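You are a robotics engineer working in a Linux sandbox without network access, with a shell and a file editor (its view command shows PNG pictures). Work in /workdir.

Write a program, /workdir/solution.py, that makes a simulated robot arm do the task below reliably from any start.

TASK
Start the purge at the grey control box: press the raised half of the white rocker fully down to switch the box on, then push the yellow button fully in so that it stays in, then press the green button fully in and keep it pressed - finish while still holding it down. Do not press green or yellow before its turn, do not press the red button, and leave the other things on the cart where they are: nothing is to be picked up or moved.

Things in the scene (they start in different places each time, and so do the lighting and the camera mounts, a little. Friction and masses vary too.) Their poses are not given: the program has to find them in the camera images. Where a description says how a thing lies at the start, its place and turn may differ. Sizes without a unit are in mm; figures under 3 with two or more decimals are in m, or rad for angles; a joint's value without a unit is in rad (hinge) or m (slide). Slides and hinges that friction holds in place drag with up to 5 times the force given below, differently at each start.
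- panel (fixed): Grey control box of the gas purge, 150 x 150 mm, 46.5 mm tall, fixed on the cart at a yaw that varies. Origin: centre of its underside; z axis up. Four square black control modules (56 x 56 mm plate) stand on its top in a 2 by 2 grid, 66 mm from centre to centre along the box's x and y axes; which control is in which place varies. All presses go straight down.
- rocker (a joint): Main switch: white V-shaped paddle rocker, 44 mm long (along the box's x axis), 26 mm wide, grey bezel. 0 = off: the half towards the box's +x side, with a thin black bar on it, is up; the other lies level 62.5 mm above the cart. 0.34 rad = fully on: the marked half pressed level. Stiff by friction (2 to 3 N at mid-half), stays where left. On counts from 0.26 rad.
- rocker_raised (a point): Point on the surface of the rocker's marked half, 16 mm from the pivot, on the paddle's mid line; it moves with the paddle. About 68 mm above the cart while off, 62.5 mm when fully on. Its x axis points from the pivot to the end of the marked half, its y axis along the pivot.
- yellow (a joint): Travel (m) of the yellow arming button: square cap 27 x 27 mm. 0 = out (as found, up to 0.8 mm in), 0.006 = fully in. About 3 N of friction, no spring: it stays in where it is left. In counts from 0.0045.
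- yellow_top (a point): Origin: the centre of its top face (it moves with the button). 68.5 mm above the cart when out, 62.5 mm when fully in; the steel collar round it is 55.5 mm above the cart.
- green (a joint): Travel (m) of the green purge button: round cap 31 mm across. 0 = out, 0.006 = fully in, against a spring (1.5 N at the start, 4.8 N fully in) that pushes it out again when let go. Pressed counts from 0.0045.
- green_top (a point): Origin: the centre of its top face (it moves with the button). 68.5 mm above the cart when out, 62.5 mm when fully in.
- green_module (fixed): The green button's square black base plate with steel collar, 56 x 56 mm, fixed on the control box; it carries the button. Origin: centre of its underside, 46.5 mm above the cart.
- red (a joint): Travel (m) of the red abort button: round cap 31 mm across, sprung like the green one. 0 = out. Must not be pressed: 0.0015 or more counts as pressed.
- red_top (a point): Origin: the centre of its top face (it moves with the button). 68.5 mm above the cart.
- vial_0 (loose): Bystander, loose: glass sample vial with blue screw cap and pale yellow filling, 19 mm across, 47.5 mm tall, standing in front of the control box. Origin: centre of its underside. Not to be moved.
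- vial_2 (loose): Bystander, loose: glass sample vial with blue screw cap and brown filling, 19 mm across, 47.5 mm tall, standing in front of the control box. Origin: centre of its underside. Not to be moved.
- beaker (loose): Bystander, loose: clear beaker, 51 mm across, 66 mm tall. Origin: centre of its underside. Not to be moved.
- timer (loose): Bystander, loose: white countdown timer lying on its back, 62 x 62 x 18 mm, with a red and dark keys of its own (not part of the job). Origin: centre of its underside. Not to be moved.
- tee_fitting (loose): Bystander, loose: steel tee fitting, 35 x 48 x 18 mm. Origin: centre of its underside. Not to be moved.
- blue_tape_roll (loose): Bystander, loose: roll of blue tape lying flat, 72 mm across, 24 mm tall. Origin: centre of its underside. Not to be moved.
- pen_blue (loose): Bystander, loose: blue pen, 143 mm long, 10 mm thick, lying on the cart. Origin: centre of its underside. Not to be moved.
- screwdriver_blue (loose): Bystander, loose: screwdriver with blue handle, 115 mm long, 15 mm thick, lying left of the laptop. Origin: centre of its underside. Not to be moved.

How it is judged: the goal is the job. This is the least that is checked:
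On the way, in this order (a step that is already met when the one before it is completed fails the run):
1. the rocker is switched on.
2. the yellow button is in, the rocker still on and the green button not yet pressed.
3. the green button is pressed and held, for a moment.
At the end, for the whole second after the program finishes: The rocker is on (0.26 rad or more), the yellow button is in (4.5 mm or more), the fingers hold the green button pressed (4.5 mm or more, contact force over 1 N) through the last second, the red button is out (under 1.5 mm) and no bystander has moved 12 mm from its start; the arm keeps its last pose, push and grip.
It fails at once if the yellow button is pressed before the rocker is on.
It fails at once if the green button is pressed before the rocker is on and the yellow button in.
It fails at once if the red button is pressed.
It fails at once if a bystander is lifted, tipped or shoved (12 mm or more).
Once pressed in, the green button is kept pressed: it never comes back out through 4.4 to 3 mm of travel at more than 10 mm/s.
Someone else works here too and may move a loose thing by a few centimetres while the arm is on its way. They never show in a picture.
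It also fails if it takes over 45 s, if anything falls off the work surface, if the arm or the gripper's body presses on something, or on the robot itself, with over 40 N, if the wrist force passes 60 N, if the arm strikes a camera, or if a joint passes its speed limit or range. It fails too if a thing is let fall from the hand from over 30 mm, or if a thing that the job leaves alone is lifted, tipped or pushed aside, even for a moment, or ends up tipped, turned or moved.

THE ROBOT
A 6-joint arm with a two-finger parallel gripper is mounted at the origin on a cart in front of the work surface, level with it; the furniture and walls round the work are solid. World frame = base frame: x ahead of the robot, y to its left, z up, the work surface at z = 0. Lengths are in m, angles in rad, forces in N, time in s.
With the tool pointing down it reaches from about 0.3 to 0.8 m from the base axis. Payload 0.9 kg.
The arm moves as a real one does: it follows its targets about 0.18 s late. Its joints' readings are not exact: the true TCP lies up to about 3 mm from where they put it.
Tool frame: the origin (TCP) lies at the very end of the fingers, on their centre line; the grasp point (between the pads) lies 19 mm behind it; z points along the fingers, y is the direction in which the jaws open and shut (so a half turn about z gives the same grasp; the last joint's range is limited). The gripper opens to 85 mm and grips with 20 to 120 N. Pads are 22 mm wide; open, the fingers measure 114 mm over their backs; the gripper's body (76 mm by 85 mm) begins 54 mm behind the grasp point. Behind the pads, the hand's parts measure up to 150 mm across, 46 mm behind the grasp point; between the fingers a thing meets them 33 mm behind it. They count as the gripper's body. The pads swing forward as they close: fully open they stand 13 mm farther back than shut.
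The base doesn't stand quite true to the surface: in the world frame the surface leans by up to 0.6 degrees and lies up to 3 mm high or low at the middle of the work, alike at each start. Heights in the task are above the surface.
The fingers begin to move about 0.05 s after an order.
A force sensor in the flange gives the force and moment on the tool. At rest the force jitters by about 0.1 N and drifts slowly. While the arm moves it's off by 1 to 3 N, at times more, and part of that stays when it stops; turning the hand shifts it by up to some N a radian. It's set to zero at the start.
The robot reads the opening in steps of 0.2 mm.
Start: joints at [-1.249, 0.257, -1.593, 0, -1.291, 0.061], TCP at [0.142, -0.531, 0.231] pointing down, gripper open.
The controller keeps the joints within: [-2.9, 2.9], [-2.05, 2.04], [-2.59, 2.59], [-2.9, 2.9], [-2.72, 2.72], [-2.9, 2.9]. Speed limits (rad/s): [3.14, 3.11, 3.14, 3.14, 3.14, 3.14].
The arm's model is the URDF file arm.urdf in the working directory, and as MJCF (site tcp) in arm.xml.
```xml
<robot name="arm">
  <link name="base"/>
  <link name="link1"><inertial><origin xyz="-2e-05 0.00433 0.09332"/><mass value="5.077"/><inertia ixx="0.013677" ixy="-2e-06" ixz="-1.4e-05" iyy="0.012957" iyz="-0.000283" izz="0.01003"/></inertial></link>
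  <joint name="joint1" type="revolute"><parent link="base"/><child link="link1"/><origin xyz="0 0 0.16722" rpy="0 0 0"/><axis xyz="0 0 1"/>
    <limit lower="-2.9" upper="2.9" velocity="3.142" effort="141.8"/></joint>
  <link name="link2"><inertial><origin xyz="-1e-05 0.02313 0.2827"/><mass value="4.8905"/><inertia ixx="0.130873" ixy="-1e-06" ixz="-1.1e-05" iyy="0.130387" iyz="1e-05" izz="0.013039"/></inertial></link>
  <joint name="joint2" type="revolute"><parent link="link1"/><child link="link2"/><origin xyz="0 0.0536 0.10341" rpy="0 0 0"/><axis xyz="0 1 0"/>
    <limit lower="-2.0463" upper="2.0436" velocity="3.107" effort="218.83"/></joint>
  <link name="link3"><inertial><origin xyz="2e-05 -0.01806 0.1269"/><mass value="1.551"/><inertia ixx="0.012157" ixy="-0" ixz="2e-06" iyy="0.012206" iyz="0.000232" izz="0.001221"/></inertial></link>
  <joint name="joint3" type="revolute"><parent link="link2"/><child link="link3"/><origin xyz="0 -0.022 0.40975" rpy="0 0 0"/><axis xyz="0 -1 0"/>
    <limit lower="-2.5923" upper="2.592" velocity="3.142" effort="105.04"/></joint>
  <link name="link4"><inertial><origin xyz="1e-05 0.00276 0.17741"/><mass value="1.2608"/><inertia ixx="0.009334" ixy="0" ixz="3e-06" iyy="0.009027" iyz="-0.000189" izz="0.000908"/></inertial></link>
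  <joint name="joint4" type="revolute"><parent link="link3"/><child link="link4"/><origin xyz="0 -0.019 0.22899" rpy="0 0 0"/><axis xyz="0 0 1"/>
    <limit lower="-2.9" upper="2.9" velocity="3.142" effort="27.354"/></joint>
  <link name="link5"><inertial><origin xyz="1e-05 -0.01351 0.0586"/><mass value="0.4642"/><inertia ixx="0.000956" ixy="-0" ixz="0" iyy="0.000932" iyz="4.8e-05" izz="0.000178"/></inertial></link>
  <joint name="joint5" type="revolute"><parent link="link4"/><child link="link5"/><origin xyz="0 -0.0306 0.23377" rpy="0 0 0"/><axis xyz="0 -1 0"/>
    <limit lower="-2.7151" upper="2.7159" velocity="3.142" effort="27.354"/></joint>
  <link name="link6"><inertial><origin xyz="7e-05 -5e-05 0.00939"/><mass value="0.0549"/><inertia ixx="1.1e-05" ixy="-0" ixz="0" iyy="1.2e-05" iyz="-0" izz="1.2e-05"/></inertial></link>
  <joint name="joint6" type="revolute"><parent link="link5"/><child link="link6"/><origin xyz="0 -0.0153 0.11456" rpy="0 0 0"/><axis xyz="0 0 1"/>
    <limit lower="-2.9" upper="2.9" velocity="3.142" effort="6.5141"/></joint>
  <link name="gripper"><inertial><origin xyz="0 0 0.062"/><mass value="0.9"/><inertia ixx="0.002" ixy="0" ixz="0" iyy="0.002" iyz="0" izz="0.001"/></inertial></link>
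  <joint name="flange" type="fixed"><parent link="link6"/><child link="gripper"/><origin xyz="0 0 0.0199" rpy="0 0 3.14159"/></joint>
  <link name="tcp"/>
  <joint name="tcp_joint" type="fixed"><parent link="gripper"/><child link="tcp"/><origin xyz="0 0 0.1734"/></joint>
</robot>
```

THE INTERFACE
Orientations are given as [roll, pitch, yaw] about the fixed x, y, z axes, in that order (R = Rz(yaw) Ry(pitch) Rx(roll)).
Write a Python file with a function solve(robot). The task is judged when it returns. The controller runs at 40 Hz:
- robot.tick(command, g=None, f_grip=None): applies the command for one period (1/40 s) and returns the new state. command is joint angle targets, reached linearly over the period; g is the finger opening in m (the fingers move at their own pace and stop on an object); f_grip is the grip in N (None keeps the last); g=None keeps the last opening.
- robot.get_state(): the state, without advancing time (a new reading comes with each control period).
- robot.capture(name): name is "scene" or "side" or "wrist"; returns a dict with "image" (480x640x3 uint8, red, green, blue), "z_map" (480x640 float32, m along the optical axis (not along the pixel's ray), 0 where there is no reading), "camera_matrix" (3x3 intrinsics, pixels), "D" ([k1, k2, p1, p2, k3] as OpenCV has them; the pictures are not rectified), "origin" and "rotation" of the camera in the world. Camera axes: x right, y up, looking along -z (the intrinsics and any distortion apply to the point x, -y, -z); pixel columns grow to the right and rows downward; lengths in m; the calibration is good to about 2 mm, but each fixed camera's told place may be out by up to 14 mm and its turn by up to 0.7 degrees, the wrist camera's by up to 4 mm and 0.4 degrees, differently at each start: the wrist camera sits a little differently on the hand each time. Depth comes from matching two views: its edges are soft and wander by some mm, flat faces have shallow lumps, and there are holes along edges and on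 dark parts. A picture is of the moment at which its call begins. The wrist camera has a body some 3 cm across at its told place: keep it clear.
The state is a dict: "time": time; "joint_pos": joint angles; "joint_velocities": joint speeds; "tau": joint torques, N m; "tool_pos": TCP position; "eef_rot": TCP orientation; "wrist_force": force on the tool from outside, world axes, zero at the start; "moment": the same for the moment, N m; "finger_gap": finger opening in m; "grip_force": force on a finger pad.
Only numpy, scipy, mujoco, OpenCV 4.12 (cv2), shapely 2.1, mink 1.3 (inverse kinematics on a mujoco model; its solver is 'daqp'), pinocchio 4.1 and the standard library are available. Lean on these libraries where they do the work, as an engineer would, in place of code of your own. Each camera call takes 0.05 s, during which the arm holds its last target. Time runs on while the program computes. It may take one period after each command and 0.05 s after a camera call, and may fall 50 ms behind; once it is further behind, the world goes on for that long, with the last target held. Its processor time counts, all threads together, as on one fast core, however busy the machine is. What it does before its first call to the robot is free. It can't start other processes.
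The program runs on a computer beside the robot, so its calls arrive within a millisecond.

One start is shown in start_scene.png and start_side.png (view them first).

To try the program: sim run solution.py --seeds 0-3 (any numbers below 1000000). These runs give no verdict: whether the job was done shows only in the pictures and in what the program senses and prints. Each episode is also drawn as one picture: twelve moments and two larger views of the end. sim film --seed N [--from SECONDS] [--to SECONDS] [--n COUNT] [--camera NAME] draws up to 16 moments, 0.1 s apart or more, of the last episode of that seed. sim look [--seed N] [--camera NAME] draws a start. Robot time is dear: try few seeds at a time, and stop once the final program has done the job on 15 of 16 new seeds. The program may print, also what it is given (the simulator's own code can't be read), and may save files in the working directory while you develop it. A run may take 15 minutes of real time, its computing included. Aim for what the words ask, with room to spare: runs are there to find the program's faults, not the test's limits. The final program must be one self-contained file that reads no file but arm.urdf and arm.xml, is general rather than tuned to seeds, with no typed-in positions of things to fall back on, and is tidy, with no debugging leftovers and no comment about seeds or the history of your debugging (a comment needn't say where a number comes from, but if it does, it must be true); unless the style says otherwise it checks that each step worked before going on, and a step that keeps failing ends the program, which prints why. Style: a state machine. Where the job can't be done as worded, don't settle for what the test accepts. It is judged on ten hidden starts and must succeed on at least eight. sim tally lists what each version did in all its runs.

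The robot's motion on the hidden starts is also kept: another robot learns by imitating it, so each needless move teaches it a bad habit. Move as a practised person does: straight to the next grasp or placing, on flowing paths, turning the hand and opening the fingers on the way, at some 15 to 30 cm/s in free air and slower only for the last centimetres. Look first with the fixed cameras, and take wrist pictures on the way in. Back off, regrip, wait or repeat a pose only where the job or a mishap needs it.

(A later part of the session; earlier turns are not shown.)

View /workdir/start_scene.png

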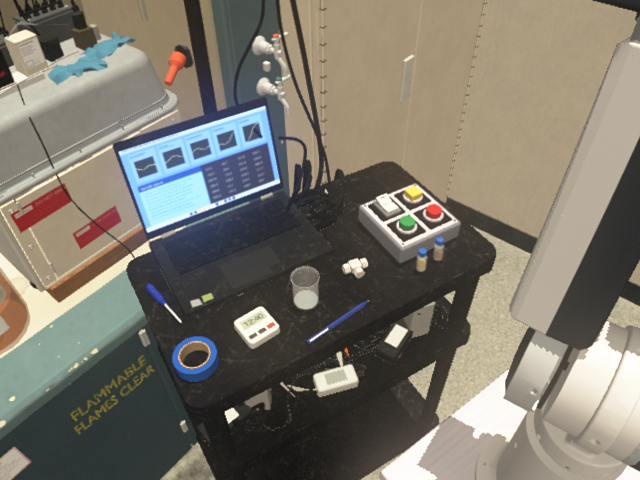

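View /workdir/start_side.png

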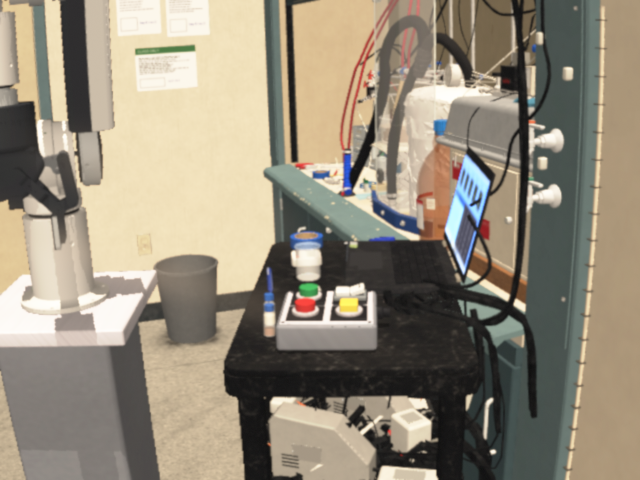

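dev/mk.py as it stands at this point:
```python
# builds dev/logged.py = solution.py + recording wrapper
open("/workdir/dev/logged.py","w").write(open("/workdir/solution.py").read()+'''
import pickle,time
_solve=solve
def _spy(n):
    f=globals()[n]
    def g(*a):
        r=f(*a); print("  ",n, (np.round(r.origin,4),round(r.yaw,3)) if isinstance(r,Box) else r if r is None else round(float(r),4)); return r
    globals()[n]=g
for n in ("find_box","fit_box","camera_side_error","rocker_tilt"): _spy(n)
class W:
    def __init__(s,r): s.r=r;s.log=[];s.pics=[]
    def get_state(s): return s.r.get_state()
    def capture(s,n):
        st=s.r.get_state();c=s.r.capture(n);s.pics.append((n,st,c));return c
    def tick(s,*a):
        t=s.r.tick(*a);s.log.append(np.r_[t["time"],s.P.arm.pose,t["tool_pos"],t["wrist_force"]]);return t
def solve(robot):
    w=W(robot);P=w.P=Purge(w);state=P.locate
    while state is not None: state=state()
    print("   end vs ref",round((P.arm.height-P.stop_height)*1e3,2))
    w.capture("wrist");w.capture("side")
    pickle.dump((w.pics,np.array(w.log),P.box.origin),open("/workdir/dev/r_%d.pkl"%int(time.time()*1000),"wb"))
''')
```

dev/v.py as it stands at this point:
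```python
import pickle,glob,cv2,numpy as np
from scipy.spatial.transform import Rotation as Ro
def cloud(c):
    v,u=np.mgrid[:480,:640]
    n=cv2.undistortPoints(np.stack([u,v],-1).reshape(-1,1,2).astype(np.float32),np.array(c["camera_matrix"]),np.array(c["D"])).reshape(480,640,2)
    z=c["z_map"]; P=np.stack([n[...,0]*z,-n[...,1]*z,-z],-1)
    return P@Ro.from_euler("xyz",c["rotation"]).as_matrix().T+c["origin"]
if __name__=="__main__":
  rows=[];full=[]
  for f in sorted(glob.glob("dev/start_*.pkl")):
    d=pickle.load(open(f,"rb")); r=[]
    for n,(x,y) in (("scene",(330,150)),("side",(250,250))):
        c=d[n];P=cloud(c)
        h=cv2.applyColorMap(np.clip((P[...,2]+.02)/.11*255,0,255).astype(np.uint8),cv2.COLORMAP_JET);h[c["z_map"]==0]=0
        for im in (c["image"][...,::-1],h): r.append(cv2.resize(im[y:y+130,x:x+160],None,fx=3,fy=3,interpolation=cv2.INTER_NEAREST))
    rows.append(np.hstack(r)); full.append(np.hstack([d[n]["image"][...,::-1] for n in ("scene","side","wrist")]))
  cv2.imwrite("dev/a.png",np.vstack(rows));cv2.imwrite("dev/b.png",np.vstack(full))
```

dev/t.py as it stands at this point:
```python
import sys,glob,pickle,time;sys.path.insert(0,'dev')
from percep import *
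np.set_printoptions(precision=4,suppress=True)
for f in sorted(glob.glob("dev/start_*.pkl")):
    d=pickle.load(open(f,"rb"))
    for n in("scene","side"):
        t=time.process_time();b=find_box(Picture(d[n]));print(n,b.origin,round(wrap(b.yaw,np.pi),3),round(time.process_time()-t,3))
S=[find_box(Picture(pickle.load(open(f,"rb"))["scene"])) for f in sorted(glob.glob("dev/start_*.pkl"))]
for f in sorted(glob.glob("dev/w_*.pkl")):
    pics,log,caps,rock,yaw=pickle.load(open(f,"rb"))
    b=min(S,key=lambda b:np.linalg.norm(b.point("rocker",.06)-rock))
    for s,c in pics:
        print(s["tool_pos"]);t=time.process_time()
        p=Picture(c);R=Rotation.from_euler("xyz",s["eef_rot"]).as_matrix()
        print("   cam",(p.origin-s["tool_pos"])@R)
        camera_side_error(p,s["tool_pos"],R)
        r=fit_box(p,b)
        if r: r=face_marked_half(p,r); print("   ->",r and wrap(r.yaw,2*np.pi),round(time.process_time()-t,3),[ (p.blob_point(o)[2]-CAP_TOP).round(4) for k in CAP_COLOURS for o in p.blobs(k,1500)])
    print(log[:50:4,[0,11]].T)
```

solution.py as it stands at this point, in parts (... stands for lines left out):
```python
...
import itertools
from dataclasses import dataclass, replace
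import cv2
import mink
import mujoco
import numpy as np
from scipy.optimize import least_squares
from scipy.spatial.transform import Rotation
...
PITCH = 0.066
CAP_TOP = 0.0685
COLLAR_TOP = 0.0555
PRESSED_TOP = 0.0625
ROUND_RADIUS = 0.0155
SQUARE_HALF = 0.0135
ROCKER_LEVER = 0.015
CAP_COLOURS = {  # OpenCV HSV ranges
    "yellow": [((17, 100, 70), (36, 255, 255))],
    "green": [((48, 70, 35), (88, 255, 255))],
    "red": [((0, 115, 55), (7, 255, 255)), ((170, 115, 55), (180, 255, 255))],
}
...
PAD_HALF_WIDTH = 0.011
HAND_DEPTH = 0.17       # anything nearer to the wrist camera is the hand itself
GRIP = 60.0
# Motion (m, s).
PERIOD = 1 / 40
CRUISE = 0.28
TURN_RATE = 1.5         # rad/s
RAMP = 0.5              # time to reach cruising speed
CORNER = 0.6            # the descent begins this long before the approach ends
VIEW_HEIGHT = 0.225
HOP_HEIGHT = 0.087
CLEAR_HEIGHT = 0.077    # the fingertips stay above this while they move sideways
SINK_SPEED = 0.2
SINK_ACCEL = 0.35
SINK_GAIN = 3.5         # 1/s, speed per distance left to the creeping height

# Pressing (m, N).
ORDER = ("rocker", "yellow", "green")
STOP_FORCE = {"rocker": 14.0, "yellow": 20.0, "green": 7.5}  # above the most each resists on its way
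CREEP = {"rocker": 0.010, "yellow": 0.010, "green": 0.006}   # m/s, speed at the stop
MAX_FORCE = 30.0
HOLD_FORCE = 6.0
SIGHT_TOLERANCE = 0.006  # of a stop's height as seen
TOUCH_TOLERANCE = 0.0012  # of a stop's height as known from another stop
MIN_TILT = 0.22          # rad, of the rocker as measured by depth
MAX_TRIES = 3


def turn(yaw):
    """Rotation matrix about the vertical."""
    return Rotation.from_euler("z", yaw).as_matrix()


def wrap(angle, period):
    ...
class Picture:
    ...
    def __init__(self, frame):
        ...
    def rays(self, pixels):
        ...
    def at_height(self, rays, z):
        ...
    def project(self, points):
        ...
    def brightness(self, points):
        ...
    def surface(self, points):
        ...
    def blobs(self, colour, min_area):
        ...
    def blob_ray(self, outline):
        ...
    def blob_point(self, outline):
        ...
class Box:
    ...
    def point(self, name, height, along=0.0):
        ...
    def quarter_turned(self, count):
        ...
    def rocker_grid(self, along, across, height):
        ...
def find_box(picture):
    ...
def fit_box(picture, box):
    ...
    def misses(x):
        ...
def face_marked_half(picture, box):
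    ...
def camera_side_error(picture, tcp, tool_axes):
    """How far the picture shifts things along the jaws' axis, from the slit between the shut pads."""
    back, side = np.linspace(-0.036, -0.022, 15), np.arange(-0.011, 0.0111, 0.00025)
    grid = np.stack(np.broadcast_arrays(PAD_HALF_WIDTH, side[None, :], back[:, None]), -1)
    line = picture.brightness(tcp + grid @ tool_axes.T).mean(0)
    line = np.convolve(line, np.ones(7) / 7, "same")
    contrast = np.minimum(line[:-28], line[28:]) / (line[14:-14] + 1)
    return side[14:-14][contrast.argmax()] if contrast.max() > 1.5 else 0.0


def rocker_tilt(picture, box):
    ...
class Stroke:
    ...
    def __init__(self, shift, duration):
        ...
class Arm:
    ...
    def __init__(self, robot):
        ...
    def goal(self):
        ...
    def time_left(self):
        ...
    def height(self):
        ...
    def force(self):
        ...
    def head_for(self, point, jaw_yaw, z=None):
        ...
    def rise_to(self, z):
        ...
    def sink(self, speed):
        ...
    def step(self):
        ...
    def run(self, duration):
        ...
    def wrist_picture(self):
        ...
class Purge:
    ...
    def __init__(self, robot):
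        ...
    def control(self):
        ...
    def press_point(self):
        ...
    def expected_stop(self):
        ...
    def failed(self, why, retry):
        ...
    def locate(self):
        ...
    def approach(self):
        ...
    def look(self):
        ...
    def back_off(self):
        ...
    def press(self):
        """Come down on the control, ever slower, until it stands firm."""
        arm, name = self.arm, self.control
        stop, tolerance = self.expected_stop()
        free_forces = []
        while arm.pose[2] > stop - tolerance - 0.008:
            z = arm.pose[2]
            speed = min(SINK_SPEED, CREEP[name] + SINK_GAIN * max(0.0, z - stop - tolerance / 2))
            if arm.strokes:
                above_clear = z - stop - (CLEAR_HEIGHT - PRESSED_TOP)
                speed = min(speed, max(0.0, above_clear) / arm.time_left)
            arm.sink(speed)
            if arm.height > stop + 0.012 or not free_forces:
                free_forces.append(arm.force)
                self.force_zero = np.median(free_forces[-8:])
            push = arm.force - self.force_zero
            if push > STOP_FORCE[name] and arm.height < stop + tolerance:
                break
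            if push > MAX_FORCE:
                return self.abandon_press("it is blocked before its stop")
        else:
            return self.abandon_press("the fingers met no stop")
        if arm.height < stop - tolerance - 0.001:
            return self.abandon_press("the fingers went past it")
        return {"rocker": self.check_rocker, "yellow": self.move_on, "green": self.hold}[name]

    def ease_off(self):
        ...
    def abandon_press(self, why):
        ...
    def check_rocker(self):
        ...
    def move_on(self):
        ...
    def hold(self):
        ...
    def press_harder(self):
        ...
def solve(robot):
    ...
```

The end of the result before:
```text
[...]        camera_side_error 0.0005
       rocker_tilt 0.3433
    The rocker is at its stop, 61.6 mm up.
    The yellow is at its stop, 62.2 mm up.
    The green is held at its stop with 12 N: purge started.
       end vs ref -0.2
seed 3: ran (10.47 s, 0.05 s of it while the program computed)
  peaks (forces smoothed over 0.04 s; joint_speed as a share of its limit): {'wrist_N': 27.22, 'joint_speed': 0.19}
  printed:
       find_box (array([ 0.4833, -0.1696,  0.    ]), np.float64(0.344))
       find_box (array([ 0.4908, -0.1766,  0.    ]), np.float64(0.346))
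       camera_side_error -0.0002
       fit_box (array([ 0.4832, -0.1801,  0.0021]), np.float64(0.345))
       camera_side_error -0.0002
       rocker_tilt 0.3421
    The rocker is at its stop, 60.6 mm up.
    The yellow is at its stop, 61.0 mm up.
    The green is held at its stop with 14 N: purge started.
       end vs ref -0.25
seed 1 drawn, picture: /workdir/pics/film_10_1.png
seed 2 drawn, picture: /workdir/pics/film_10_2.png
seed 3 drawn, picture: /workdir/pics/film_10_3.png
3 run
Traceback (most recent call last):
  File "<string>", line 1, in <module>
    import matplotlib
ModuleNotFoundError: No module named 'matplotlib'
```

```bash
cd /workdir; cat > dev/plot.py <<'E'
import pickle,glob,sys,numpy as np,cv2
fs=sorted(glob.glob("dev/r_*.pkl"))[-int(sys.argv[1]):]
rows=[]
for f in fs:
    pics,L,o=pickle.load(open(f,"rb"));im=np.full((400,1100,3),255,np.uint8);t=L[:,0]
    def pl(y,c): cv2.polylines(im,[np.c_[t*100,380-y].astype(np.int32)],False,c,1,cv2.LINE_AA)
    for k in range(0,400,100): cv2.line(im,(0,380-k),(1100,380-k),(220,220,220))
    for k in range(11): cv2.line(im,(k*100,0),(k*100,400),(220,220,220))
    v=np.linalg.norm(np.diff(L[:,5:8],axis=0),axis=1)/np.diff(t);pl(np.r_[0,v]*1000,(0,150,0))
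    pl(L[:,10]*10,(0,0,255));pl((L[:,7]-.05)*5000,(255,0,0));pl((L[:,3]-.05)*5000,(255,200,150))
    p=np.full((400,400,3),255,np.uint8);d=np.r_[0,np.cumsum(np.linalg.norm(np.diff(L[:,5:7],axis=0),axis=1))]
    cv2.polylines(p,[np.c_[400+(d-d[-1]-.01)*1500,380-(L[:,7]-.05)*1500].astype(np.int32)],False,(0,0,0),1,cv2.LINE_AA)
    rows.append(np.hstack([im,p,cv2.resize(pics[-2][2]["image"][...,::-1],(533,400))]))
cv2.imwrite("dev/a.png",np.vstack(rows))
E
python3 dev/plot.py 3
```

View /workdir/dev/a.png

View /workdir/pics/film_10_2.png

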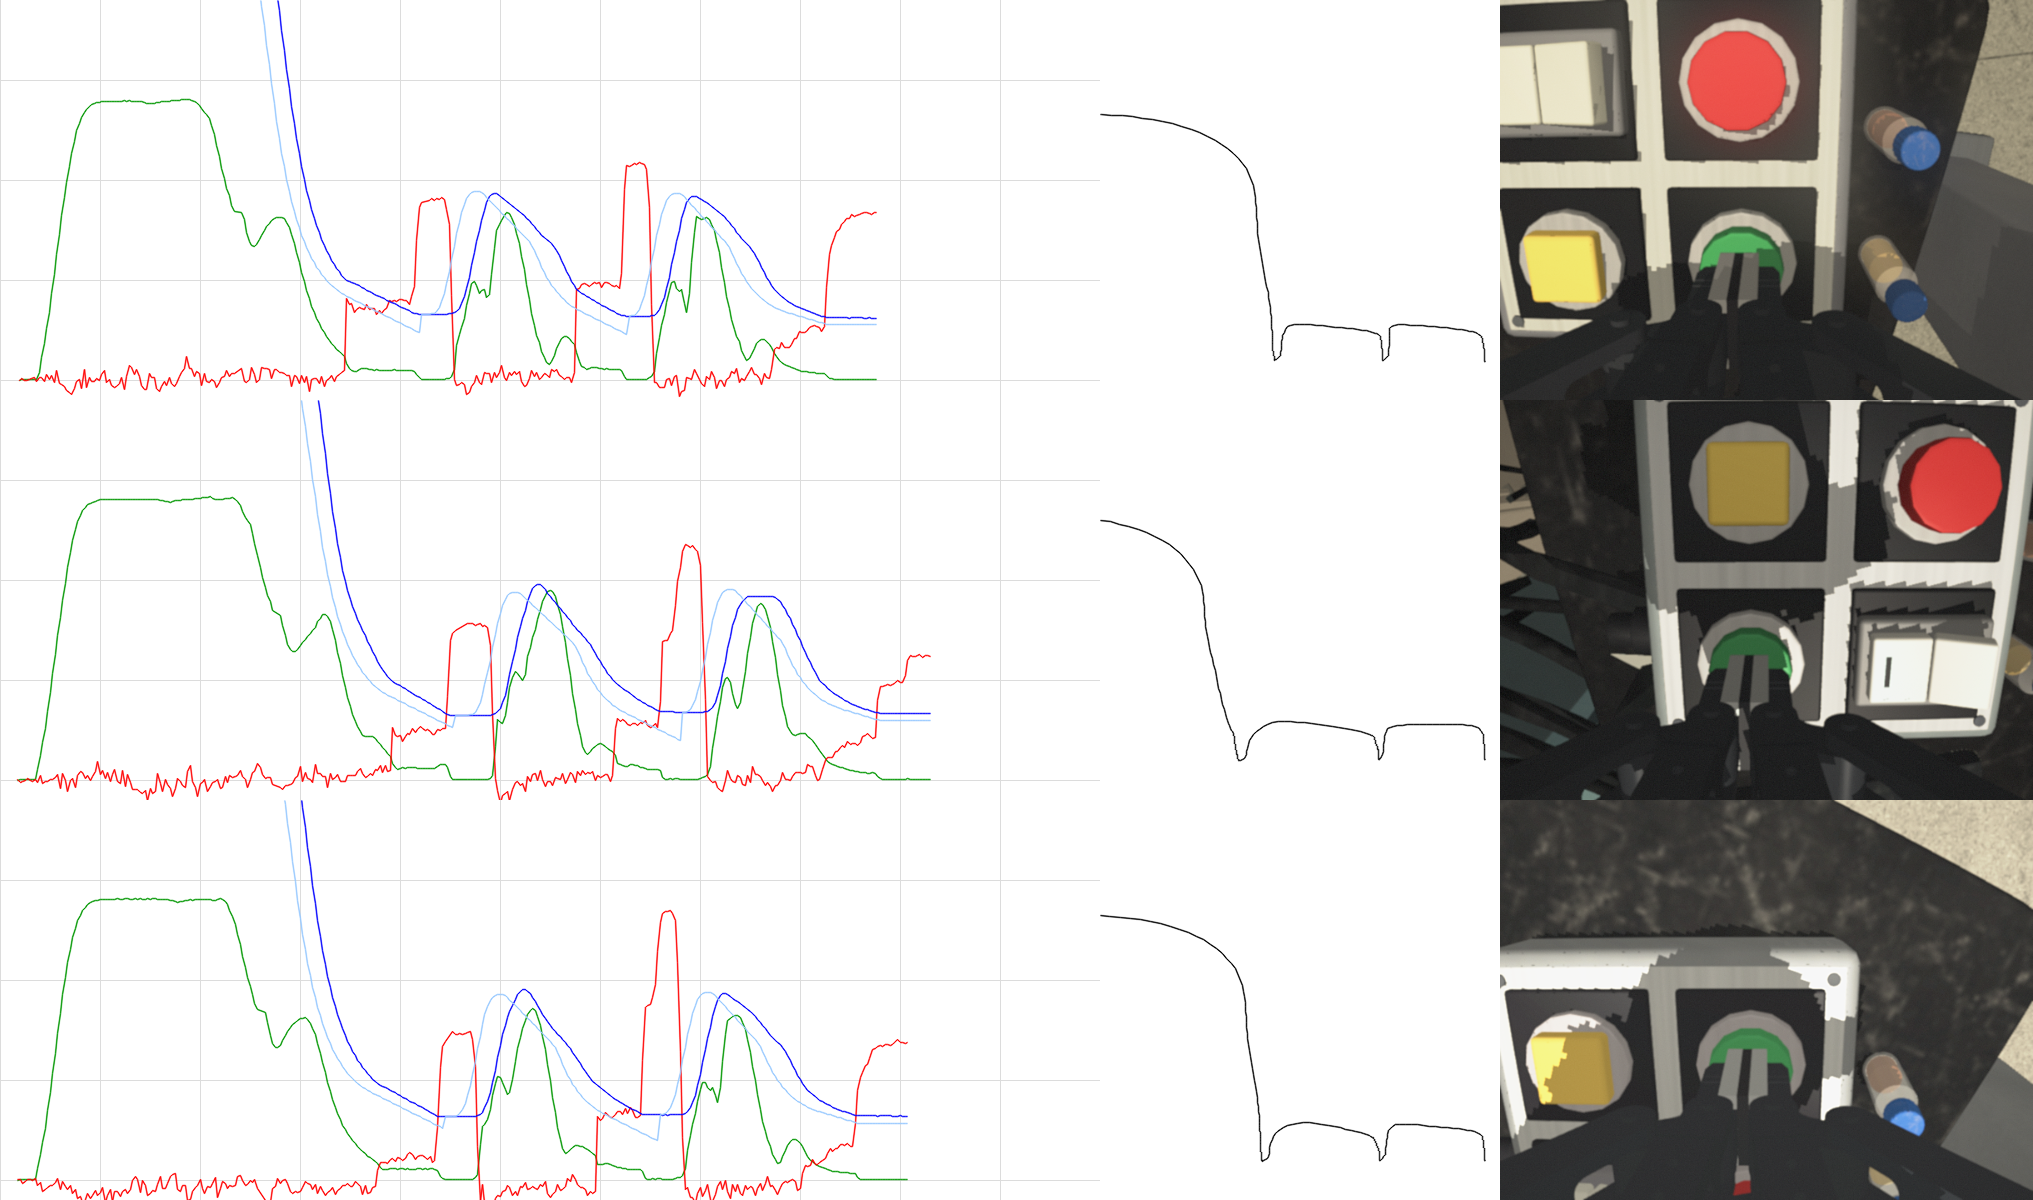

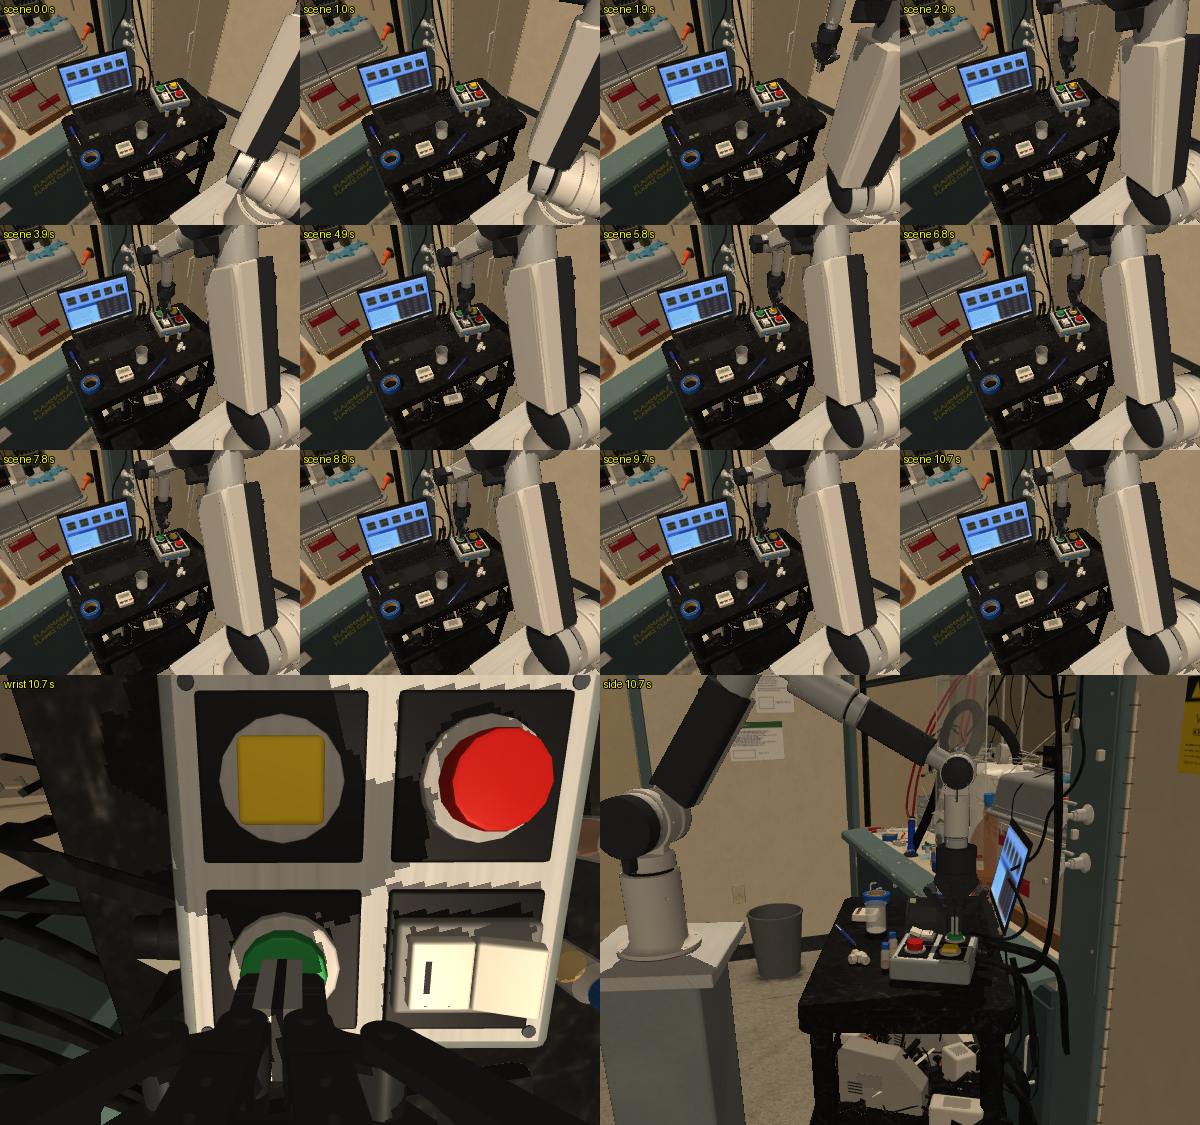

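```bash
cd /workdir; python3 - <<'E'
s=open("solution.py").read()
def rep(a,b):
    global s
    assert s.count(a)==1,a
    s=s.replace(a,b)
rep("HOP_HEIGHT = 0.087","HOP_HEIGHT = 0.090")
rep("SINK_SPEED = 0.2\n","STROKE_TAIL = 0.1       # in this last stretch of time a stroke hardly moves\nSINK_SPEED = 0.2\n")
rep("            if arm.strokes:\n                above","            if arm.time_left > STROKE_TAIL:\n                above")
rep("above_clear) / arm.time_left)","above_clear) / (arm.time_left - STROKE_TAIL))")
rep('"green": 7.5}','"green": 9.0}')
rep("HOLD_FORCE = 6.0","HOLD_FORCE = 7.0\nMAX_LEAD = 0.010         # how far the target may sink past the lowest expected stop")
rep("stop - tolerance - 0.008:","stop - tolerance - MAX_LEAD:")
rep("TOUCH_TOLERANCE = 0.0012  #","TOUCH_TOLERANCE = 0.0015  #")
open("solution.py","w").write(s)
E
python3 dev/mk.py
cat dev/logged.py > dev/fault.py; cat >> dev/fault.py <<'E'
_fb,_rt=fit_box,rocker_tilt;_n=[0,0]
def fit_box(*a):
    _n[0]+=1; return None if _n[0]==1 else _fb(*a)
def rocker_tilt(*a):
    _n[1]+=1; return 0. if _n[1]==1 else _rt(*a)
E
sim run dev/fault.py --seeds 4
python3 - <<'E'
import sys,glob,pickle;sys.path.insert(0,'dev')
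from v import *
for f in sorted(glob.glob("dev/start_*.pkl")):
    P=cloud(pickle.load(open(f,"rb"))["scene"]).reshape(-1,3);P=P[(P[:,2]>.11)&(P[:,2]<.6)&(P[:,0]>.3)]
    for q in ((.623,-.146),(.64,-.11)):
        d=np.linalg.norm(P[:,:2]-q,axis=1);i=np.argsort(d)[30];print(q,d[i].round(3),P[i].round(3))
E
```

```text
seed 4: ran (15.52 s, 0.17 s of it while the program computed)
  peaks (forces smoothed over 0.04 s; joint_speed as a share of its limit): {'wrist_N': 27.05, 'joint_speed': 0.22}
  printed:
       find_box (array([ 0.496 , -0.1933,  0.    ]), np.float64(-0.062))
       find_box (array([ 0.4974, -0.2136,  0.    ]), np.float64(-0.045))
       camera_side_error -0.0005
    Trying the rocker again: the buttons don't fit the wrist picture.
       camera_side_error -0.0002
       fit_box (array([ 0.5025, -0.201 , -0.0022]), np.float64(-0.054))
       camera_side_error -0.0002
    Trying the rocker again: it is not seen to have tipped over.
       camera_side_error -0.0002
       fit_box (array([ 0.5024, -0.201 , -0.0024]), np.float64(-0.057))
       camera_side_error -0.0002
       rocker_tilt 0.3177
    The rocker is at its stop, 65.8 mm up.
    The yellow is at its stop, 65.3 mm up.
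    The green is held at its stop with 15 N: purge started.
       end vs ref 0.05
seed 4 drawn, picture: /workdir/pics/film_11_4.png
1 run
(0.623, -0.146) 0.173 [ 0.763 -0.044  0.123]
(0.64, -0.11) 0.139 [ 0.763 -0.044  0.125]
(0.623, -0.146) 0.174 [ 0.763 -0.043  0.127]
(0.64, -0.11) 0.14 [ 0.767 -0.049  0.123]
(0.623, -0.146) 0.175 [ 0.769 -0.049  0.135]
(0.64, -0.11) 0.143 [ 0.769 -0.048  0.116]
(0.623, -0.146) 0.157 [ 0.759 -0.068  0.113]
(0.64, -0.11) 0.125 [ 0.754 -0.058  0.12 ]
```

```bash
cd /workdir; python3 - <<'E'
s=open("solution.py").read()
a=s.index("MAX_FORCE = 30.0");b=s.index("MAX_TRIES = 3")
s=s[:a]+'''MAX_FORCE = 30.0
HOLD_FORCE = 7.0
MAX_LEAD = 0.010          # how far the target may sink past the lowest expected stop
SIGHT_TOLERANCE = 0.007   # of a stop's height as seen
TOUCH_TOLERANCE = 0.0015  # of a stop's height as known from another stop
MIN_TILT = 0.22           # rad, of the rocker as measured by depth
'''+s[b:]
s=s.replace('"""How far the picture shifts things along the jaws\' axis, from the slit between the shut pads."""','"""How far the picture shifts things along the jaws\' axis, from the dark seam between the shut pads."""')
open("solution.py","w").write(s)
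E
cat solution.py; sim run solution.py --seeds 100-107
```

```text
"""Start the purge: rocker on, yellow button in, green button pressed and held.

The fixed cameras find the control box, a wrist picture taken on the way in
pins it down, and the shut fingertips press the three controls in turn. Every
press must end on a firm stop. The rocker's tilt is then checked by depth, and
the height of its stop is the reference for the stops of the two buttons.
"""
import itertools
from dataclasses import dataclass, replace

import cv2
import mink
import mujoco
import numpy as np
from scipy.optimize import least_squares
from scipy.spatial.transform import Rotation

# The control box (m, heights above the cart).
PITCH = 0.066
CAP_TOP = 0.0685
COLLAR_TOP = 0.0555
PRESSED_TOP = 0.0625
ROUND_RADIUS = 0.0155
SQUARE_HALF = 0.0135
ROCKER_LEVER = 0.015
CAP_COLOURS = {  # OpenCV HSV ranges
    "yellow": [((17, 100, 70), (36, 255, 255))],
    "green": [((48, 70, 35), (88, 255, 255))],
    "red": [((0, 115, 55), (7, 255, 255)), ((170, 115, 55), (180, 255, 255))],
}

# The hand.
PAD_HALF_WIDTH = 0.011
HAND_DEPTH = 0.17       # anything nearer to the wrist camera is the hand itself
GRIP = 60.0

# Motion (m, s).
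PERIOD = 1 / 40
CRUISE = 0.28
TURN_RATE = 1.5         # rad/s
RAMP = 0.5              # time to reach cruising speed
CORNER = 0.6            # the descent begins this long before the approach ends
VIEW_HEIGHT = 0.225
HOP_HEIGHT = 0.090
CLEAR_HEIGHT = 0.077    # the fingertips stay above this while they move sideways
STROKE_TAIL = 0.1       # in this last stretch of time a stroke hardly moves
SINK_SPEED = 0.2
SINK_ACCEL = 0.35
SINK_GAIN = 3.5         # 1/s, speed per distance left to the creeping height

# Pressing (m, N).
ORDER = ("rocker", "yellow", "green")
STOP_FORCE = {"rocker": 14.0, "yellow": 20.0, "green": 9.0}  # above the most each resists on its way
CREEP = {"rocker": 0.010, "yellow": 0.010, "green": 0.006}   # m/s, speed at the stop
MAX_FORCE = 30.0
HOLD_FORCE = 7.0
MAX_LEAD = 0.010          # how far the target may sink past the lowest expected stop
SIGHT_TOLERANCE = 0.007   # of a stop's height as seen
TOUCH_TOLERANCE = 0.0015  # of a stop's height as known from another stop
MIN_TILT = 0.22           # rad, of the rocker as measured by depth
MAX_TRIES = 3


def turn(yaw):
    """Rotation matrix about the vertical."""
    return Rotation.from_euler("z", yaw).as_matrix()


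def wrap(angle, period):
    return (angle + period / 2) % period - period / 2


# ---------------------------------------------------------------- perception

class Picture:
    """One camera frame with its geometry."""

    def __init__(self, frame):
        self.rgb, self.depth = frame["image"], frame["z_map"]
        self.hsv = cv2.cvtColor(self.rgb, cv2.COLOR_RGB2HSV)
        self.grey = cv2.cvtColor(self.rgb, cv2.COLOR_RGB2GRAY).astype(np.float32)
        self.matrix = np.asarray(frame["camera_matrix"], float)
        self.distortion = np.asarray(frame["D"], float)
        self.origin = np.asarray(frame["origin"], float)
        self.axes = Rotation.from_euler("xyz", frame["rotation"]).as_matrix() * [1, -1, -1]

    def rays(self, pixels):
        """World directions through the pixels, scaled to unit depth."""
        pixels = np.asarray(pixels, float).reshape(-1, 1, 2)
        flat = cv2.undistortPoints(pixels, self.matrix, self.distortion).reshape(-1, 2)
        return np.c_[flat, np.ones(len(flat))] @ self.axes.T

    def at_height(self, rays, z):
        return self.origin + rays * (z - self.origin[2]) / rays[..., 2:]

    def project(self, points):
        local = (points.reshape(-1, 3) - self.origin) @ self.axes
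        pixels = cv2.projectPoints(local, np.zeros(3), np.zeros(3), self.matrix, self.distortion)[0]
        return pixels.reshape(*points.shape[:2], 2).astype(np.float32)

    def brightness(self, points):
        """Grey levels at a 2-D grid of world points."""
        return cv2.remap(self.grey, self.project(points), None, cv2.INTER_LINEAR)

    def surface(self, points):
        """The measured surface points on the rays through a 2-D grid of world points."""
        pixels = self.project(points)
        depth = cv2.remap(self.depth, pixels, None, cv2.INTER_NEAREST).reshape(-1, 1)
        return (self.origin + self.rays(pixels) * depth)[depth[:, 0] > 0]

    def blobs(self, colour, min_area):
        """Outlines of the patches that have a cap's colour."""
        mask = np.bitwise_or.reduce([cv2.inRange(self.hsv, *span) for span in CAP_COLOURS[colour]])
        outlines = cv2.findContours(mask, cv2.RETR_EXTERNAL, cv2.CHAIN_APPROX_NONE)[0]
        return [o for o in outlines if cv2.contourArea(o) >= min_area]

    def blob_ray(self, outline):
        m = cv2.moments(outline)
        return self.rays([m["m10"] / m["m00"], m["m01"] / m["m00"]])[0]

    def blob_point(self, outline):
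        """World position of a patch from its depth, or None if it has none."""
        x, y, w, h = cv2.boundingRect(outline)
        inside = cv2.drawContours(np.zeros((h, w), np.uint8), [outline], 0, 1, -1, offset=(-x, -y))
        depth = self.depth[y:y + h, x:x + w][inside > 0]
        depth = depth[depth > 0]
        return self.origin + self.blob_ray(outline) * np.median(depth) if len(depth) else None


@dataclass
class Box:
    """Pose of the control box and the places of its controls."""
    origin: np.ndarray  # centre of the underside
    yaw: float          # of the rocker's long axis
    places: dict        # control name -> centre in the box's frame

    def point(self, name, height, along=0.0):
        return self.origin + turn(self.yaw) @ (self.places[name] + [along, 0, height])

    def quarter_turned(self, count):
        """The same box with its frame turned by some quarter turns."""
        angle = count * np.pi / 2
        return Box(self.origin, self.yaw + angle, {k: p @ turn(angle) for k, p in self.places.items()})

    def rocker_grid(self, along, across, height):
        grid = np.stack(np.broadcast_arrays(along[:, None], across[None, :], 0.0), -1)
        return self.point("rocker", height) + grid @ turn(self.yaw).T


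def find_box(picture):
    """Rough box pose from a fixed camera: three caps on three corners of the grid."""
    height = CAP_TOP - 0.003
    candidates = []
    for colour in CAP_COLOURS:
        found = [(picture.blob_point(o), picture.at_height(picture.blob_ray(o), height))
                 for o in picture.blobs(colour, 30)]
        candidates.append([f for f in found if f[0] is not None and abs(f[0][2] - height) < 0.035])

    corners = np.array([(1, 1, 0), (-1, 1, 0), (-1, -1, 0), (1, -1, 0)]) * PITCH / 2
    fits = []
    for triple in itertools.product(*candidates):
        by_depth, by_height = np.array(triple).transpose(1, 0, 2)
        if np.ptp(by_height, axis=0).max() > 2 * PITCH:
            continue
        for model in map(np.array, itertools.permutations(corners[1:])):
            a, b = ((p - p.mean(0)) @ [1, 1j, 0] for p in (model, by_height))
            yaw = np.angle(np.vdot(a, b))
            misfit = np.abs(a * np.exp(1j * yaw) - b).max()
            if misfit < 0.008:
                fits.append((misfit, yaw, model, by_depth, by_height))
    if not fits:
        return None
    _, yaw, model, by_depth, by_height = min(fits, key=lambda f: f[0])
    origin, apparent = ((p.mean(0) - turn(yaw) @ model.mean(0)) * [1, 1, 0] for p in (by_depth, by_height))
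    box = Box(apparent, yaw, dict(zip(CAP_COLOURS, model), rocker=corners[0]))

    # The white paddle reaches farther along its own axis than across it.
    ends, width = np.array([-0.019, -0.017, 0.017, 0.019]), np.linspace(-0.008, 0.008, 5)
    box = max((box, box.quarter_turned(1)),
              key=lambda b: picture.brightness(b.rocker_grid(ends, width, PRESSED_TOP + 0.002)).mean())
    return replace(box, origin=origin)


def fit_box(picture, box):
    """Exact box pose from a wrist picture, by fitting the caps' outlines; None if it won't fit."""
    hand = (picture.depth > 0) & (picture.depth < HAND_DEPTH)
    hidden = cv2.dilate(hand.astype(np.uint8), np.ones((21, 21), np.uint8))
    hidden[[0, -1]] = hidden[:, [0, -1]] = 1
    rays, shifts = {}, []
    for colour in CAP_COLOURS:
        expected = box.point(colour, CAP_TOP)
        near = [(cv2.contourArea(o), o, picture.at_height(picture.blob_ray(o), expected[2]) - expected)
                for o in picture.blobs(colour, 500)]
        near = [n for n in near if np.linalg.norm(n[2]) < 0.05]
        if not near:
            continue
        _, outline, shift = max(near, key=lambda n: n[0])
        pixels = outline[::3, 0]
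        clear = hidden[pixels[:, 1], pixels[:, 0]] == 0
        if clear.mean() > 0.5:
            rays[colour] = picture.rays(pixels[clear])
            shifts.append(shift)
    if len(rays) < 2:
        return None

    heights = np.linspace(COLLAR_TOP, CAP_TOP, 5)[:, None, None]

    def misses(x):
        """How far each outline ray passes from its cap, less the colour edge's bias x[4]."""
        axes, out = turn(x[3]), []
        for colour, r in rays.items():
            p = ((picture.at_height(r, x[2] + heights) - x[:3]) @ axes - box.places[colour])[..., :2]
            gap = (np.abs(p).max(-1) - SQUARE_HALF if colour == "yellow"
                   else np.linalg.norm(p, axis=-1) - ROUND_RADIUS)
            out.append(gap.min(0) - x[4])
        return np.concatenate(out)

    guess = np.r_[box.origin + np.mean(shifts, 0), box.yaw, 0]
    fit = least_squares(misses, guess, loss="soft_l1", f_scale=0.0005, x_scale=[1, 1, 1, 20, 1],
                        ftol=1e-4, max_nfev=20)
    if np.mean(np.abs(fit.fun) < 0.001) < 0.75 or abs(fit.x[2]) > 0.015:
        return None
    return Box(fit.x[:3], fit.x[3], box.places)


def face_marked_half(picture, box):
    """The box with its x axis towards the rocker's black bar; None if the bar isn't seen."""
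    along, across = np.arange(0.008, 0.0205, 0.0005), np.linspace(-0.003, 0.003, 5)
    options, contrasts = [box.quarter_turned(k) for k in range(4)], []
    for option in options:
        line = picture.brightness(option.rocker_grid(along, across, CAP_TOP - 0.001)).mean(1)
        flanks = np.minimum(line[:-8], line[8:])
        contrasts.append(np.max((flanks - line[4:-4]) / (line.max() + 1)))
    second, first = np.argsort(contrasts)[-2:]
    return options[first] if contrasts[first] > max(0.15, 2 * contrasts[second]) else None


def camera_side_error(picture, tcp, tool_axes):
    """How far the picture shifts things along the jaws' axis, from the dark seam between the shut pads."""
    back, side = np.linspace(-0.036, -0.022, 15), np.arange(-0.011, 0.0111, 0.00025)
    grid = np.stack(np.broadcast_arrays(PAD_HALF_WIDTH, side[None, :], back[:, None]), -1)
    line = picture.brightness(tcp + grid @ tool_axes.T).mean(0)
    line = np.convolve(line, np.ones(7) / 7, "same")
    contrast = np.minimum(line[:-28], line[28:]) / (line[14:-14] + 1)
    return side[14:-14][contrast.argmax()] if contrast.max() > 1.5 else 0.0


def rocker_tilt(picture, box):
    """Slope of the rocker's unmarked half, which rises as the marked half goes down; None if unseen."""
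    grid = box.rocker_grid(np.linspace(-0.018, -0.003, 16), np.linspace(-0.008, 0.008, 9), PRESSED_TOP + 0.003)
    points = (picture.surface(grid) - box.point("rocker", PRESSED_TOP)) @ turn(box.yaw)
    points = points[np.abs(points[:, 2] - 0.003) < 0.007]
    if len(points) < 50:
        return None
    return np.arctan(-np.polyfit(points[:, 0], points[:, 2], 1)[0])


# -------------------------------------------------------------------- motion

class Stroke:
    """A smooth displacement of (x, y, z, yaw): speed up, cruise, slow down."""

    def __init__(self, shift, duration):
        count = max(2, round(duration / PERIOD))
        t = (np.arange(count) + 0.5) * PERIOD
        ramp = min(RAMP, count * PERIOD / 2)
        speed = 1 - np.cos(np.pi * np.minimum(np.minimum(t, t[::-1]) / ramp, 1))
        self.steps = list(np.outer(speed / speed.sum(), shift))


class Arm:
    """Moves the shut, downward pointing hand along overlapping strokes, which blend into one path."""

    def __init__(self, robot):
        self.robot = robot
        self.state = robot.get_state()
        self.configuration = mink.Configuration(mujoco.MjModel.from_xml_path("arm.xml"))
        self.configuration.update(self.state["joint_pos"])
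        self.task = mink.FrameTask("tcp", "site", position_cost=1.0, orientation_cost=1.0)
        self.pose = np.r_[self.state["tool_pos"], self.state["eef_rot"][2]]
        self.strokes = []
        self.sink_speed = 0.0

    @property
    def goal(self):
        """The pose once the strokes under way are done."""
        return self.pose + sum(sum(s.steps) for s in self.strokes)

    @property
    def time_left(self):
        return max((len(s.steps) for s in self.strokes), default=0) * PERIOD

    @property
    def height(self):
        return self.state["tool_pos"][2]

    @property
    def force(self):
        return self.state["wrist_force"][2]

    def head_for(self, point, jaw_yaw, z=None):
        """Start a stroke to above the point, with the jaws' axis along jaw_yaw."""
        goal = self.goal
        shift = np.r_[point[:2] - goal[:2], 0 if z is None else z - goal[2],
                      wrap(jaw_yaw - np.pi / 2 - goal[3], np.pi)]
        duration = RAMP + max(np.linalg.norm(shift[:3]) / CRUISE, abs(shift[3]) / TURN_RATE)
        self.strokes.append(Stroke(shift, duration))

    def rise_to(self, z):
        shift = z - self.goal[2]
        self.sink_speed = 0.0
        self.strokes.append(Stroke([0, 0, shift, 0], 0.35 + abs(shift) / SINK_SPEED))

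    def sink(self, speed):
        """One period of descent, easing towards the given speed."""
        self.sink_speed = min(speed, self.sink_speed + SINK_ACCEL * PERIOD)
        self.pose[2] -= self.sink_speed * PERIOD
        self.step()

    def step(self):
        for stroke in self.strokes:
            self.pose += stroke.steps.pop(0)
        self.strokes = [s for s in self.strokes if s.steps]
        rotation = mink.SO3.from_rpy_radians(np.pi, 0.0, self.pose[3])
        self.task.set_target(mink.SE3.from_rotation_and_translation(rotation, self.pose[:3]))
        for _ in range(2):
            velocity = mink.solve_ik(self.configuration, [self.task], PERIOD, "daqp", 1e-8)
            self.configuration.integrate_inplace(velocity, PERIOD)
        self.state = self.robot.tick(self.configuration.q, 0.0, GRIP)

    def run(self, duration):
        for _ in range(round(duration / PERIOD)):
            self.step()

    def wrist_picture(self):
        """A wrist picture, corrected for how the camera sits on the hand."""
        state = self.robot.get_state()
        picture = Picture(self.robot.capture("wrist"))
        axes = Rotation.from_euler("xyz", state["eef_rot"]).as_matrix()
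        picture.origin = picture.origin - axes[:, 1] * camera_side_error(picture, state["tool_pos"], axes)
        return picture


# ------------------------------------------------------------- state machine

class Purge:
    """Each state is a method that returns the next state, or None at the end."""

    def __init__(self, robot):
        self.robot = robot
        self.arm = Arm(robot)
        self.box = None
        self.to_do = list(ORDER)
        self.stop_height = None  # where the fingertips met the last confirmed stop
        self.force_zero = 0.0
        self.failures = 0

    @property
    def control(self):
        return self.to_do[0]

    def press_point(self):
        return self.box.point(self.control, PRESSED_TOP, ROCKER_LEVER if self.control == "rocker" else 0.0)

    def expected_stop(self):
        """Fingertip height at the control's stop, and how far off that may be."""
        if self.stop_height is None:
            return self.press_point()[2], SIGHT_TOLERANCE
        return self.stop_height, TOUCH_TOLERANCE

    def failed(self, why, retry):
        self.failures += 1
        if self.failures >= MAX_TRIES:
            print(f"Giving up on the {self.control}: {why}.")
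            return None
        print(f"Trying the {self.control} again: {why}.")
        return retry

    def locate(self):
        boxes = [find_box(Picture(self.robot.capture(name))) for name in ("scene", "side")]
        boxes = [b for b in boxes if b is not None]
        if not boxes:
            return self.failed("the fixed cameras don't see the control box", self.locate)
        self.box = replace(boxes[0], origin=np.mean([b.origin for b in boxes], axis=0))
        return self.approach

    def approach(self):
        arm = self.arm
        arm.head_for(self.box.point("rocker", 0), self.box.yaw, VIEW_HEIGHT)
        arm.run(arm.time_left - CORNER)
        while arm.strokes:
            arm.sink(SINK_SPEED)
        return self.look

    def look(self):
        picture = self.arm.wrist_picture()
        box = fit_box(picture, self.box)
        if box is None:
            return self.failed("the buttons don't fit the wrist picture", self.back_off)
        box = face_marked_half(picture, box)
        if box is None:
            return self.failed("the rocker's black bar is not seen", self.back_off)
        self.box = box
        self.arm.head_for(self.press_point(), box.yaw)
        return self.press

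    def back_off(self):
        """After a mishap: go up to where the whole box is in the wrist camera's view."""
        arm = self.arm
        arm.rise_to(VIEW_HEIGHT)
        arm.run(0.4)
        arm.head_for(self.box.origin - turn(arm.pose[3]) @ [PITCH / 2, 0, 0], self.box.yaw)
        arm.run(arm.time_left + 0.2)
        return self.look

    def press(self):
        """Come down on the control, ever slower, until it stands firm."""
        arm, name = self.arm, self.control
        stop, tolerance = self.expected_stop()
        free_forces = []
        while arm.pose[2] > stop - tolerance - MAX_LEAD:
            z = arm.pose[2]
            speed = min(SINK_SPEED, CREEP[name] + SINK_GAIN * max(0.0, z - stop - tolerance / 2))
            if arm.time_left > STROKE_TAIL:
                above_clear = z - stop - (CLEAR_HEIGHT - PRESSED_TOP)
                speed = min(speed, max(0.0, above_clear) / (arm.time_left - STROKE_TAIL))
            arm.sink(speed)
            if arm.height > stop + 0.012 or not free_forces:
                free_forces.append(arm.force)
                self.force_zero = np.median(free_forces[-8:])
            push = arm.force - self.force_zero
            if push > STOP_FORCE[name] and arm.height < stop + tolerance:
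                break
            if push > MAX_FORCE:
                return self.abandon_press("it is blocked before its stop")
        else:
            return self.abandon_press("the fingers met no stop")
        if arm.height < stop - tolerance - 0.001:
            return self.abandon_press("the fingers went past it")
        return {"rocker": self.check_rocker, "yellow": self.move_on, "green": self.hold}[name]

    def ease_off(self):
        """Take back the lead that the target has over the fingertips."""
        self.arm.pose[2] = max(self.arm.pose[2], self.arm.height)
        self.arm.step()

    def abandon_press(self, why):
        self.ease_off()
        return self.failed(why, self.back_off)

    def check_rocker(self):
        self.ease_off()
        tilt = rocker_tilt(self.arm.wrist_picture(), self.box)
        if tilt is None or tilt < MIN_TILT:
            return self.failed("it is not seen to have tipped over", self.back_off)
        return self.move_on

    def move_on(self):
        """Hop over to the next control."""
        arm = self.arm
        self.stop_height = arm.height
        print(f"The {self.control} is at its stop, {1000 * (arm.height - self.box.origin[2]):.1f} mm up.")
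        self.to_do.pop(0)
        self.failures = 0
        self.ease_off()
        arm.rise_to(self.stop_height + HOP_HEIGHT - PRESSED_TOP)
        arm.run(0.25)
        arm.head_for(self.press_point(), self.box.yaw)
        arm.run(0.25)
        return self.press

    def hold(self):
        """Keep the green button down; the arm stays like this after the program ends."""
        arm = self.arm
        arm.run(0.5)
        push = arm.force - self.force_zero
        if push < HOLD_FORCE:
            return self.failed("the push on it has faded", self.press_harder)
        print(f"The green is held at its stop with {push:.0f} N: purge started.")
        return None

    def press_harder(self):
        self.arm.strokes.append(Stroke([0, 0, -0.0007, 0], 0.2))
        return self.hold


def solve(robot):
    state = Purge(robot).locate
    while state is not None:
        state = state()
seed 100: ran (10.12 s, 0.24 s of it while the program computed)
  peaks (forces smoothed over 0.04 s; joint_speed as a share of its limit): {'wrist_N': 25.21, 'joint_speed': 0.32}
  printed:
    The rocker is at its stop, 63.7 mm up.
    The yellow is at its stop, 63.1 mm up.
    The green is held at its stop with 15 N: purge started.
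seed 101: ran (10.4 s, 0.25 s of it while the program computed)
  peaks (forces smoothed over 0.04 s; joint_speed as a share of its limit): {'wrist_N': 25.05, 'joint_speed': 0.21}
  printed:
    The rocker is at its stop, 60.1 mm up.
    The yellow is at its stop, 59.7 mm up.
    The green is held at its stop with 16 N: purge started.
seed 102: ran (10.05 s)
  peaks (forces smoothed over 0.04 s; joint_speed as a share of its limit): {'wrist_N': 25.19, 'joint_speed': 0.28}
  printed:
    The rocker is at its stop, 66.7 mm up.
    The yellow is at its stop, 66.1 mm up.
    The green is held at its stop with 11 N: purge started.
seed 103: ran (9.98 s, 0.06 s of it while the program computed)
  peaks (forces smoothed over 0.04 s; joint_speed as a share of its limit): {'wrist_N': 28.28, 'joint_speed': 0.21}
  printed:
    The rocker is at its stop, 59.3 mm up.
    The yellow is at its stop, 59.6 mm up.
    The green is held at its stop with 12 N: purge started.
seed 104: ran (10.0 s, 0.1 s of it while the program computed)
  peaks (forces smoothed over 0.04 s; joint_speed as a share of its limit): {'wrist_N': 24.58, 'joint_speed': 0.21}
  printed:
    The rocker is at its stop, 62.2 mm up.
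    The yellow is at its stop, 62.2 mm up.
    The green is held at its stop with 14 N: purge started.
seed 105: ran (12.13 s, 0.16 s of it while the program computed)
  peaks (forces smoothed over 0.04 s; joint_speed as a share of its limit): {'wrist_N': 24.91, 'joint_speed': 0.29}
  printed:
    Trying the rocker again: the buttons don't fit the wrist picture.
    The rocker is at its stop, 61.6 mm up.
    The yellow is at its stop, 61.8 mm up.
    The green is held at its stop with 15 N: purge started.
seed 106: ran (10.35 s)
  peaks (forces smoothed over 0.04 s; joint_speed as a share of its limit): {'wrist_N': 23.83, 'joint_speed': 0.21}
  printed:
    The rocker is at its stop, 59.2 mm up.
    The yellow is at its stop, 58.8 mm up.
    The green is held at its stop with 10 N: purge started.
seed 107: ran (9.86 s, 0.06 s of it while the program computed)
  peaks (forces smoothed over 0.04 s; joint_speed as a share of its limit): {'wrist_N': 22.56, 'joint_speed': 0.19}
  printed:
    The rocker is at its stop, 63.8 mm up.
    The yellow is at its stop, 64.2 mm up.
    The green is held at its stop with 16 N: purge started.
seed 100 drawn, picture: /workdir/pics/film_19_100.png
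seed 101 drawn, picture: /workdir/pics/film_19_101.png
seed 102 drawn, picture: /workdir/pics/film_19_102.png
seed 103 drawn, picture: /workdir/pics/film_19_103.png
seed 104 drawn, picture: /workdir/pics/film_19_104.png
seed 105 drawn, picture: /workdir/pics/film_19_105.png
seed 106 drawn, picture: /workdir/pics/film_19_106.png
seed 107 drawn, picture: /workdir/pics/film_19_107.png
8 run
```

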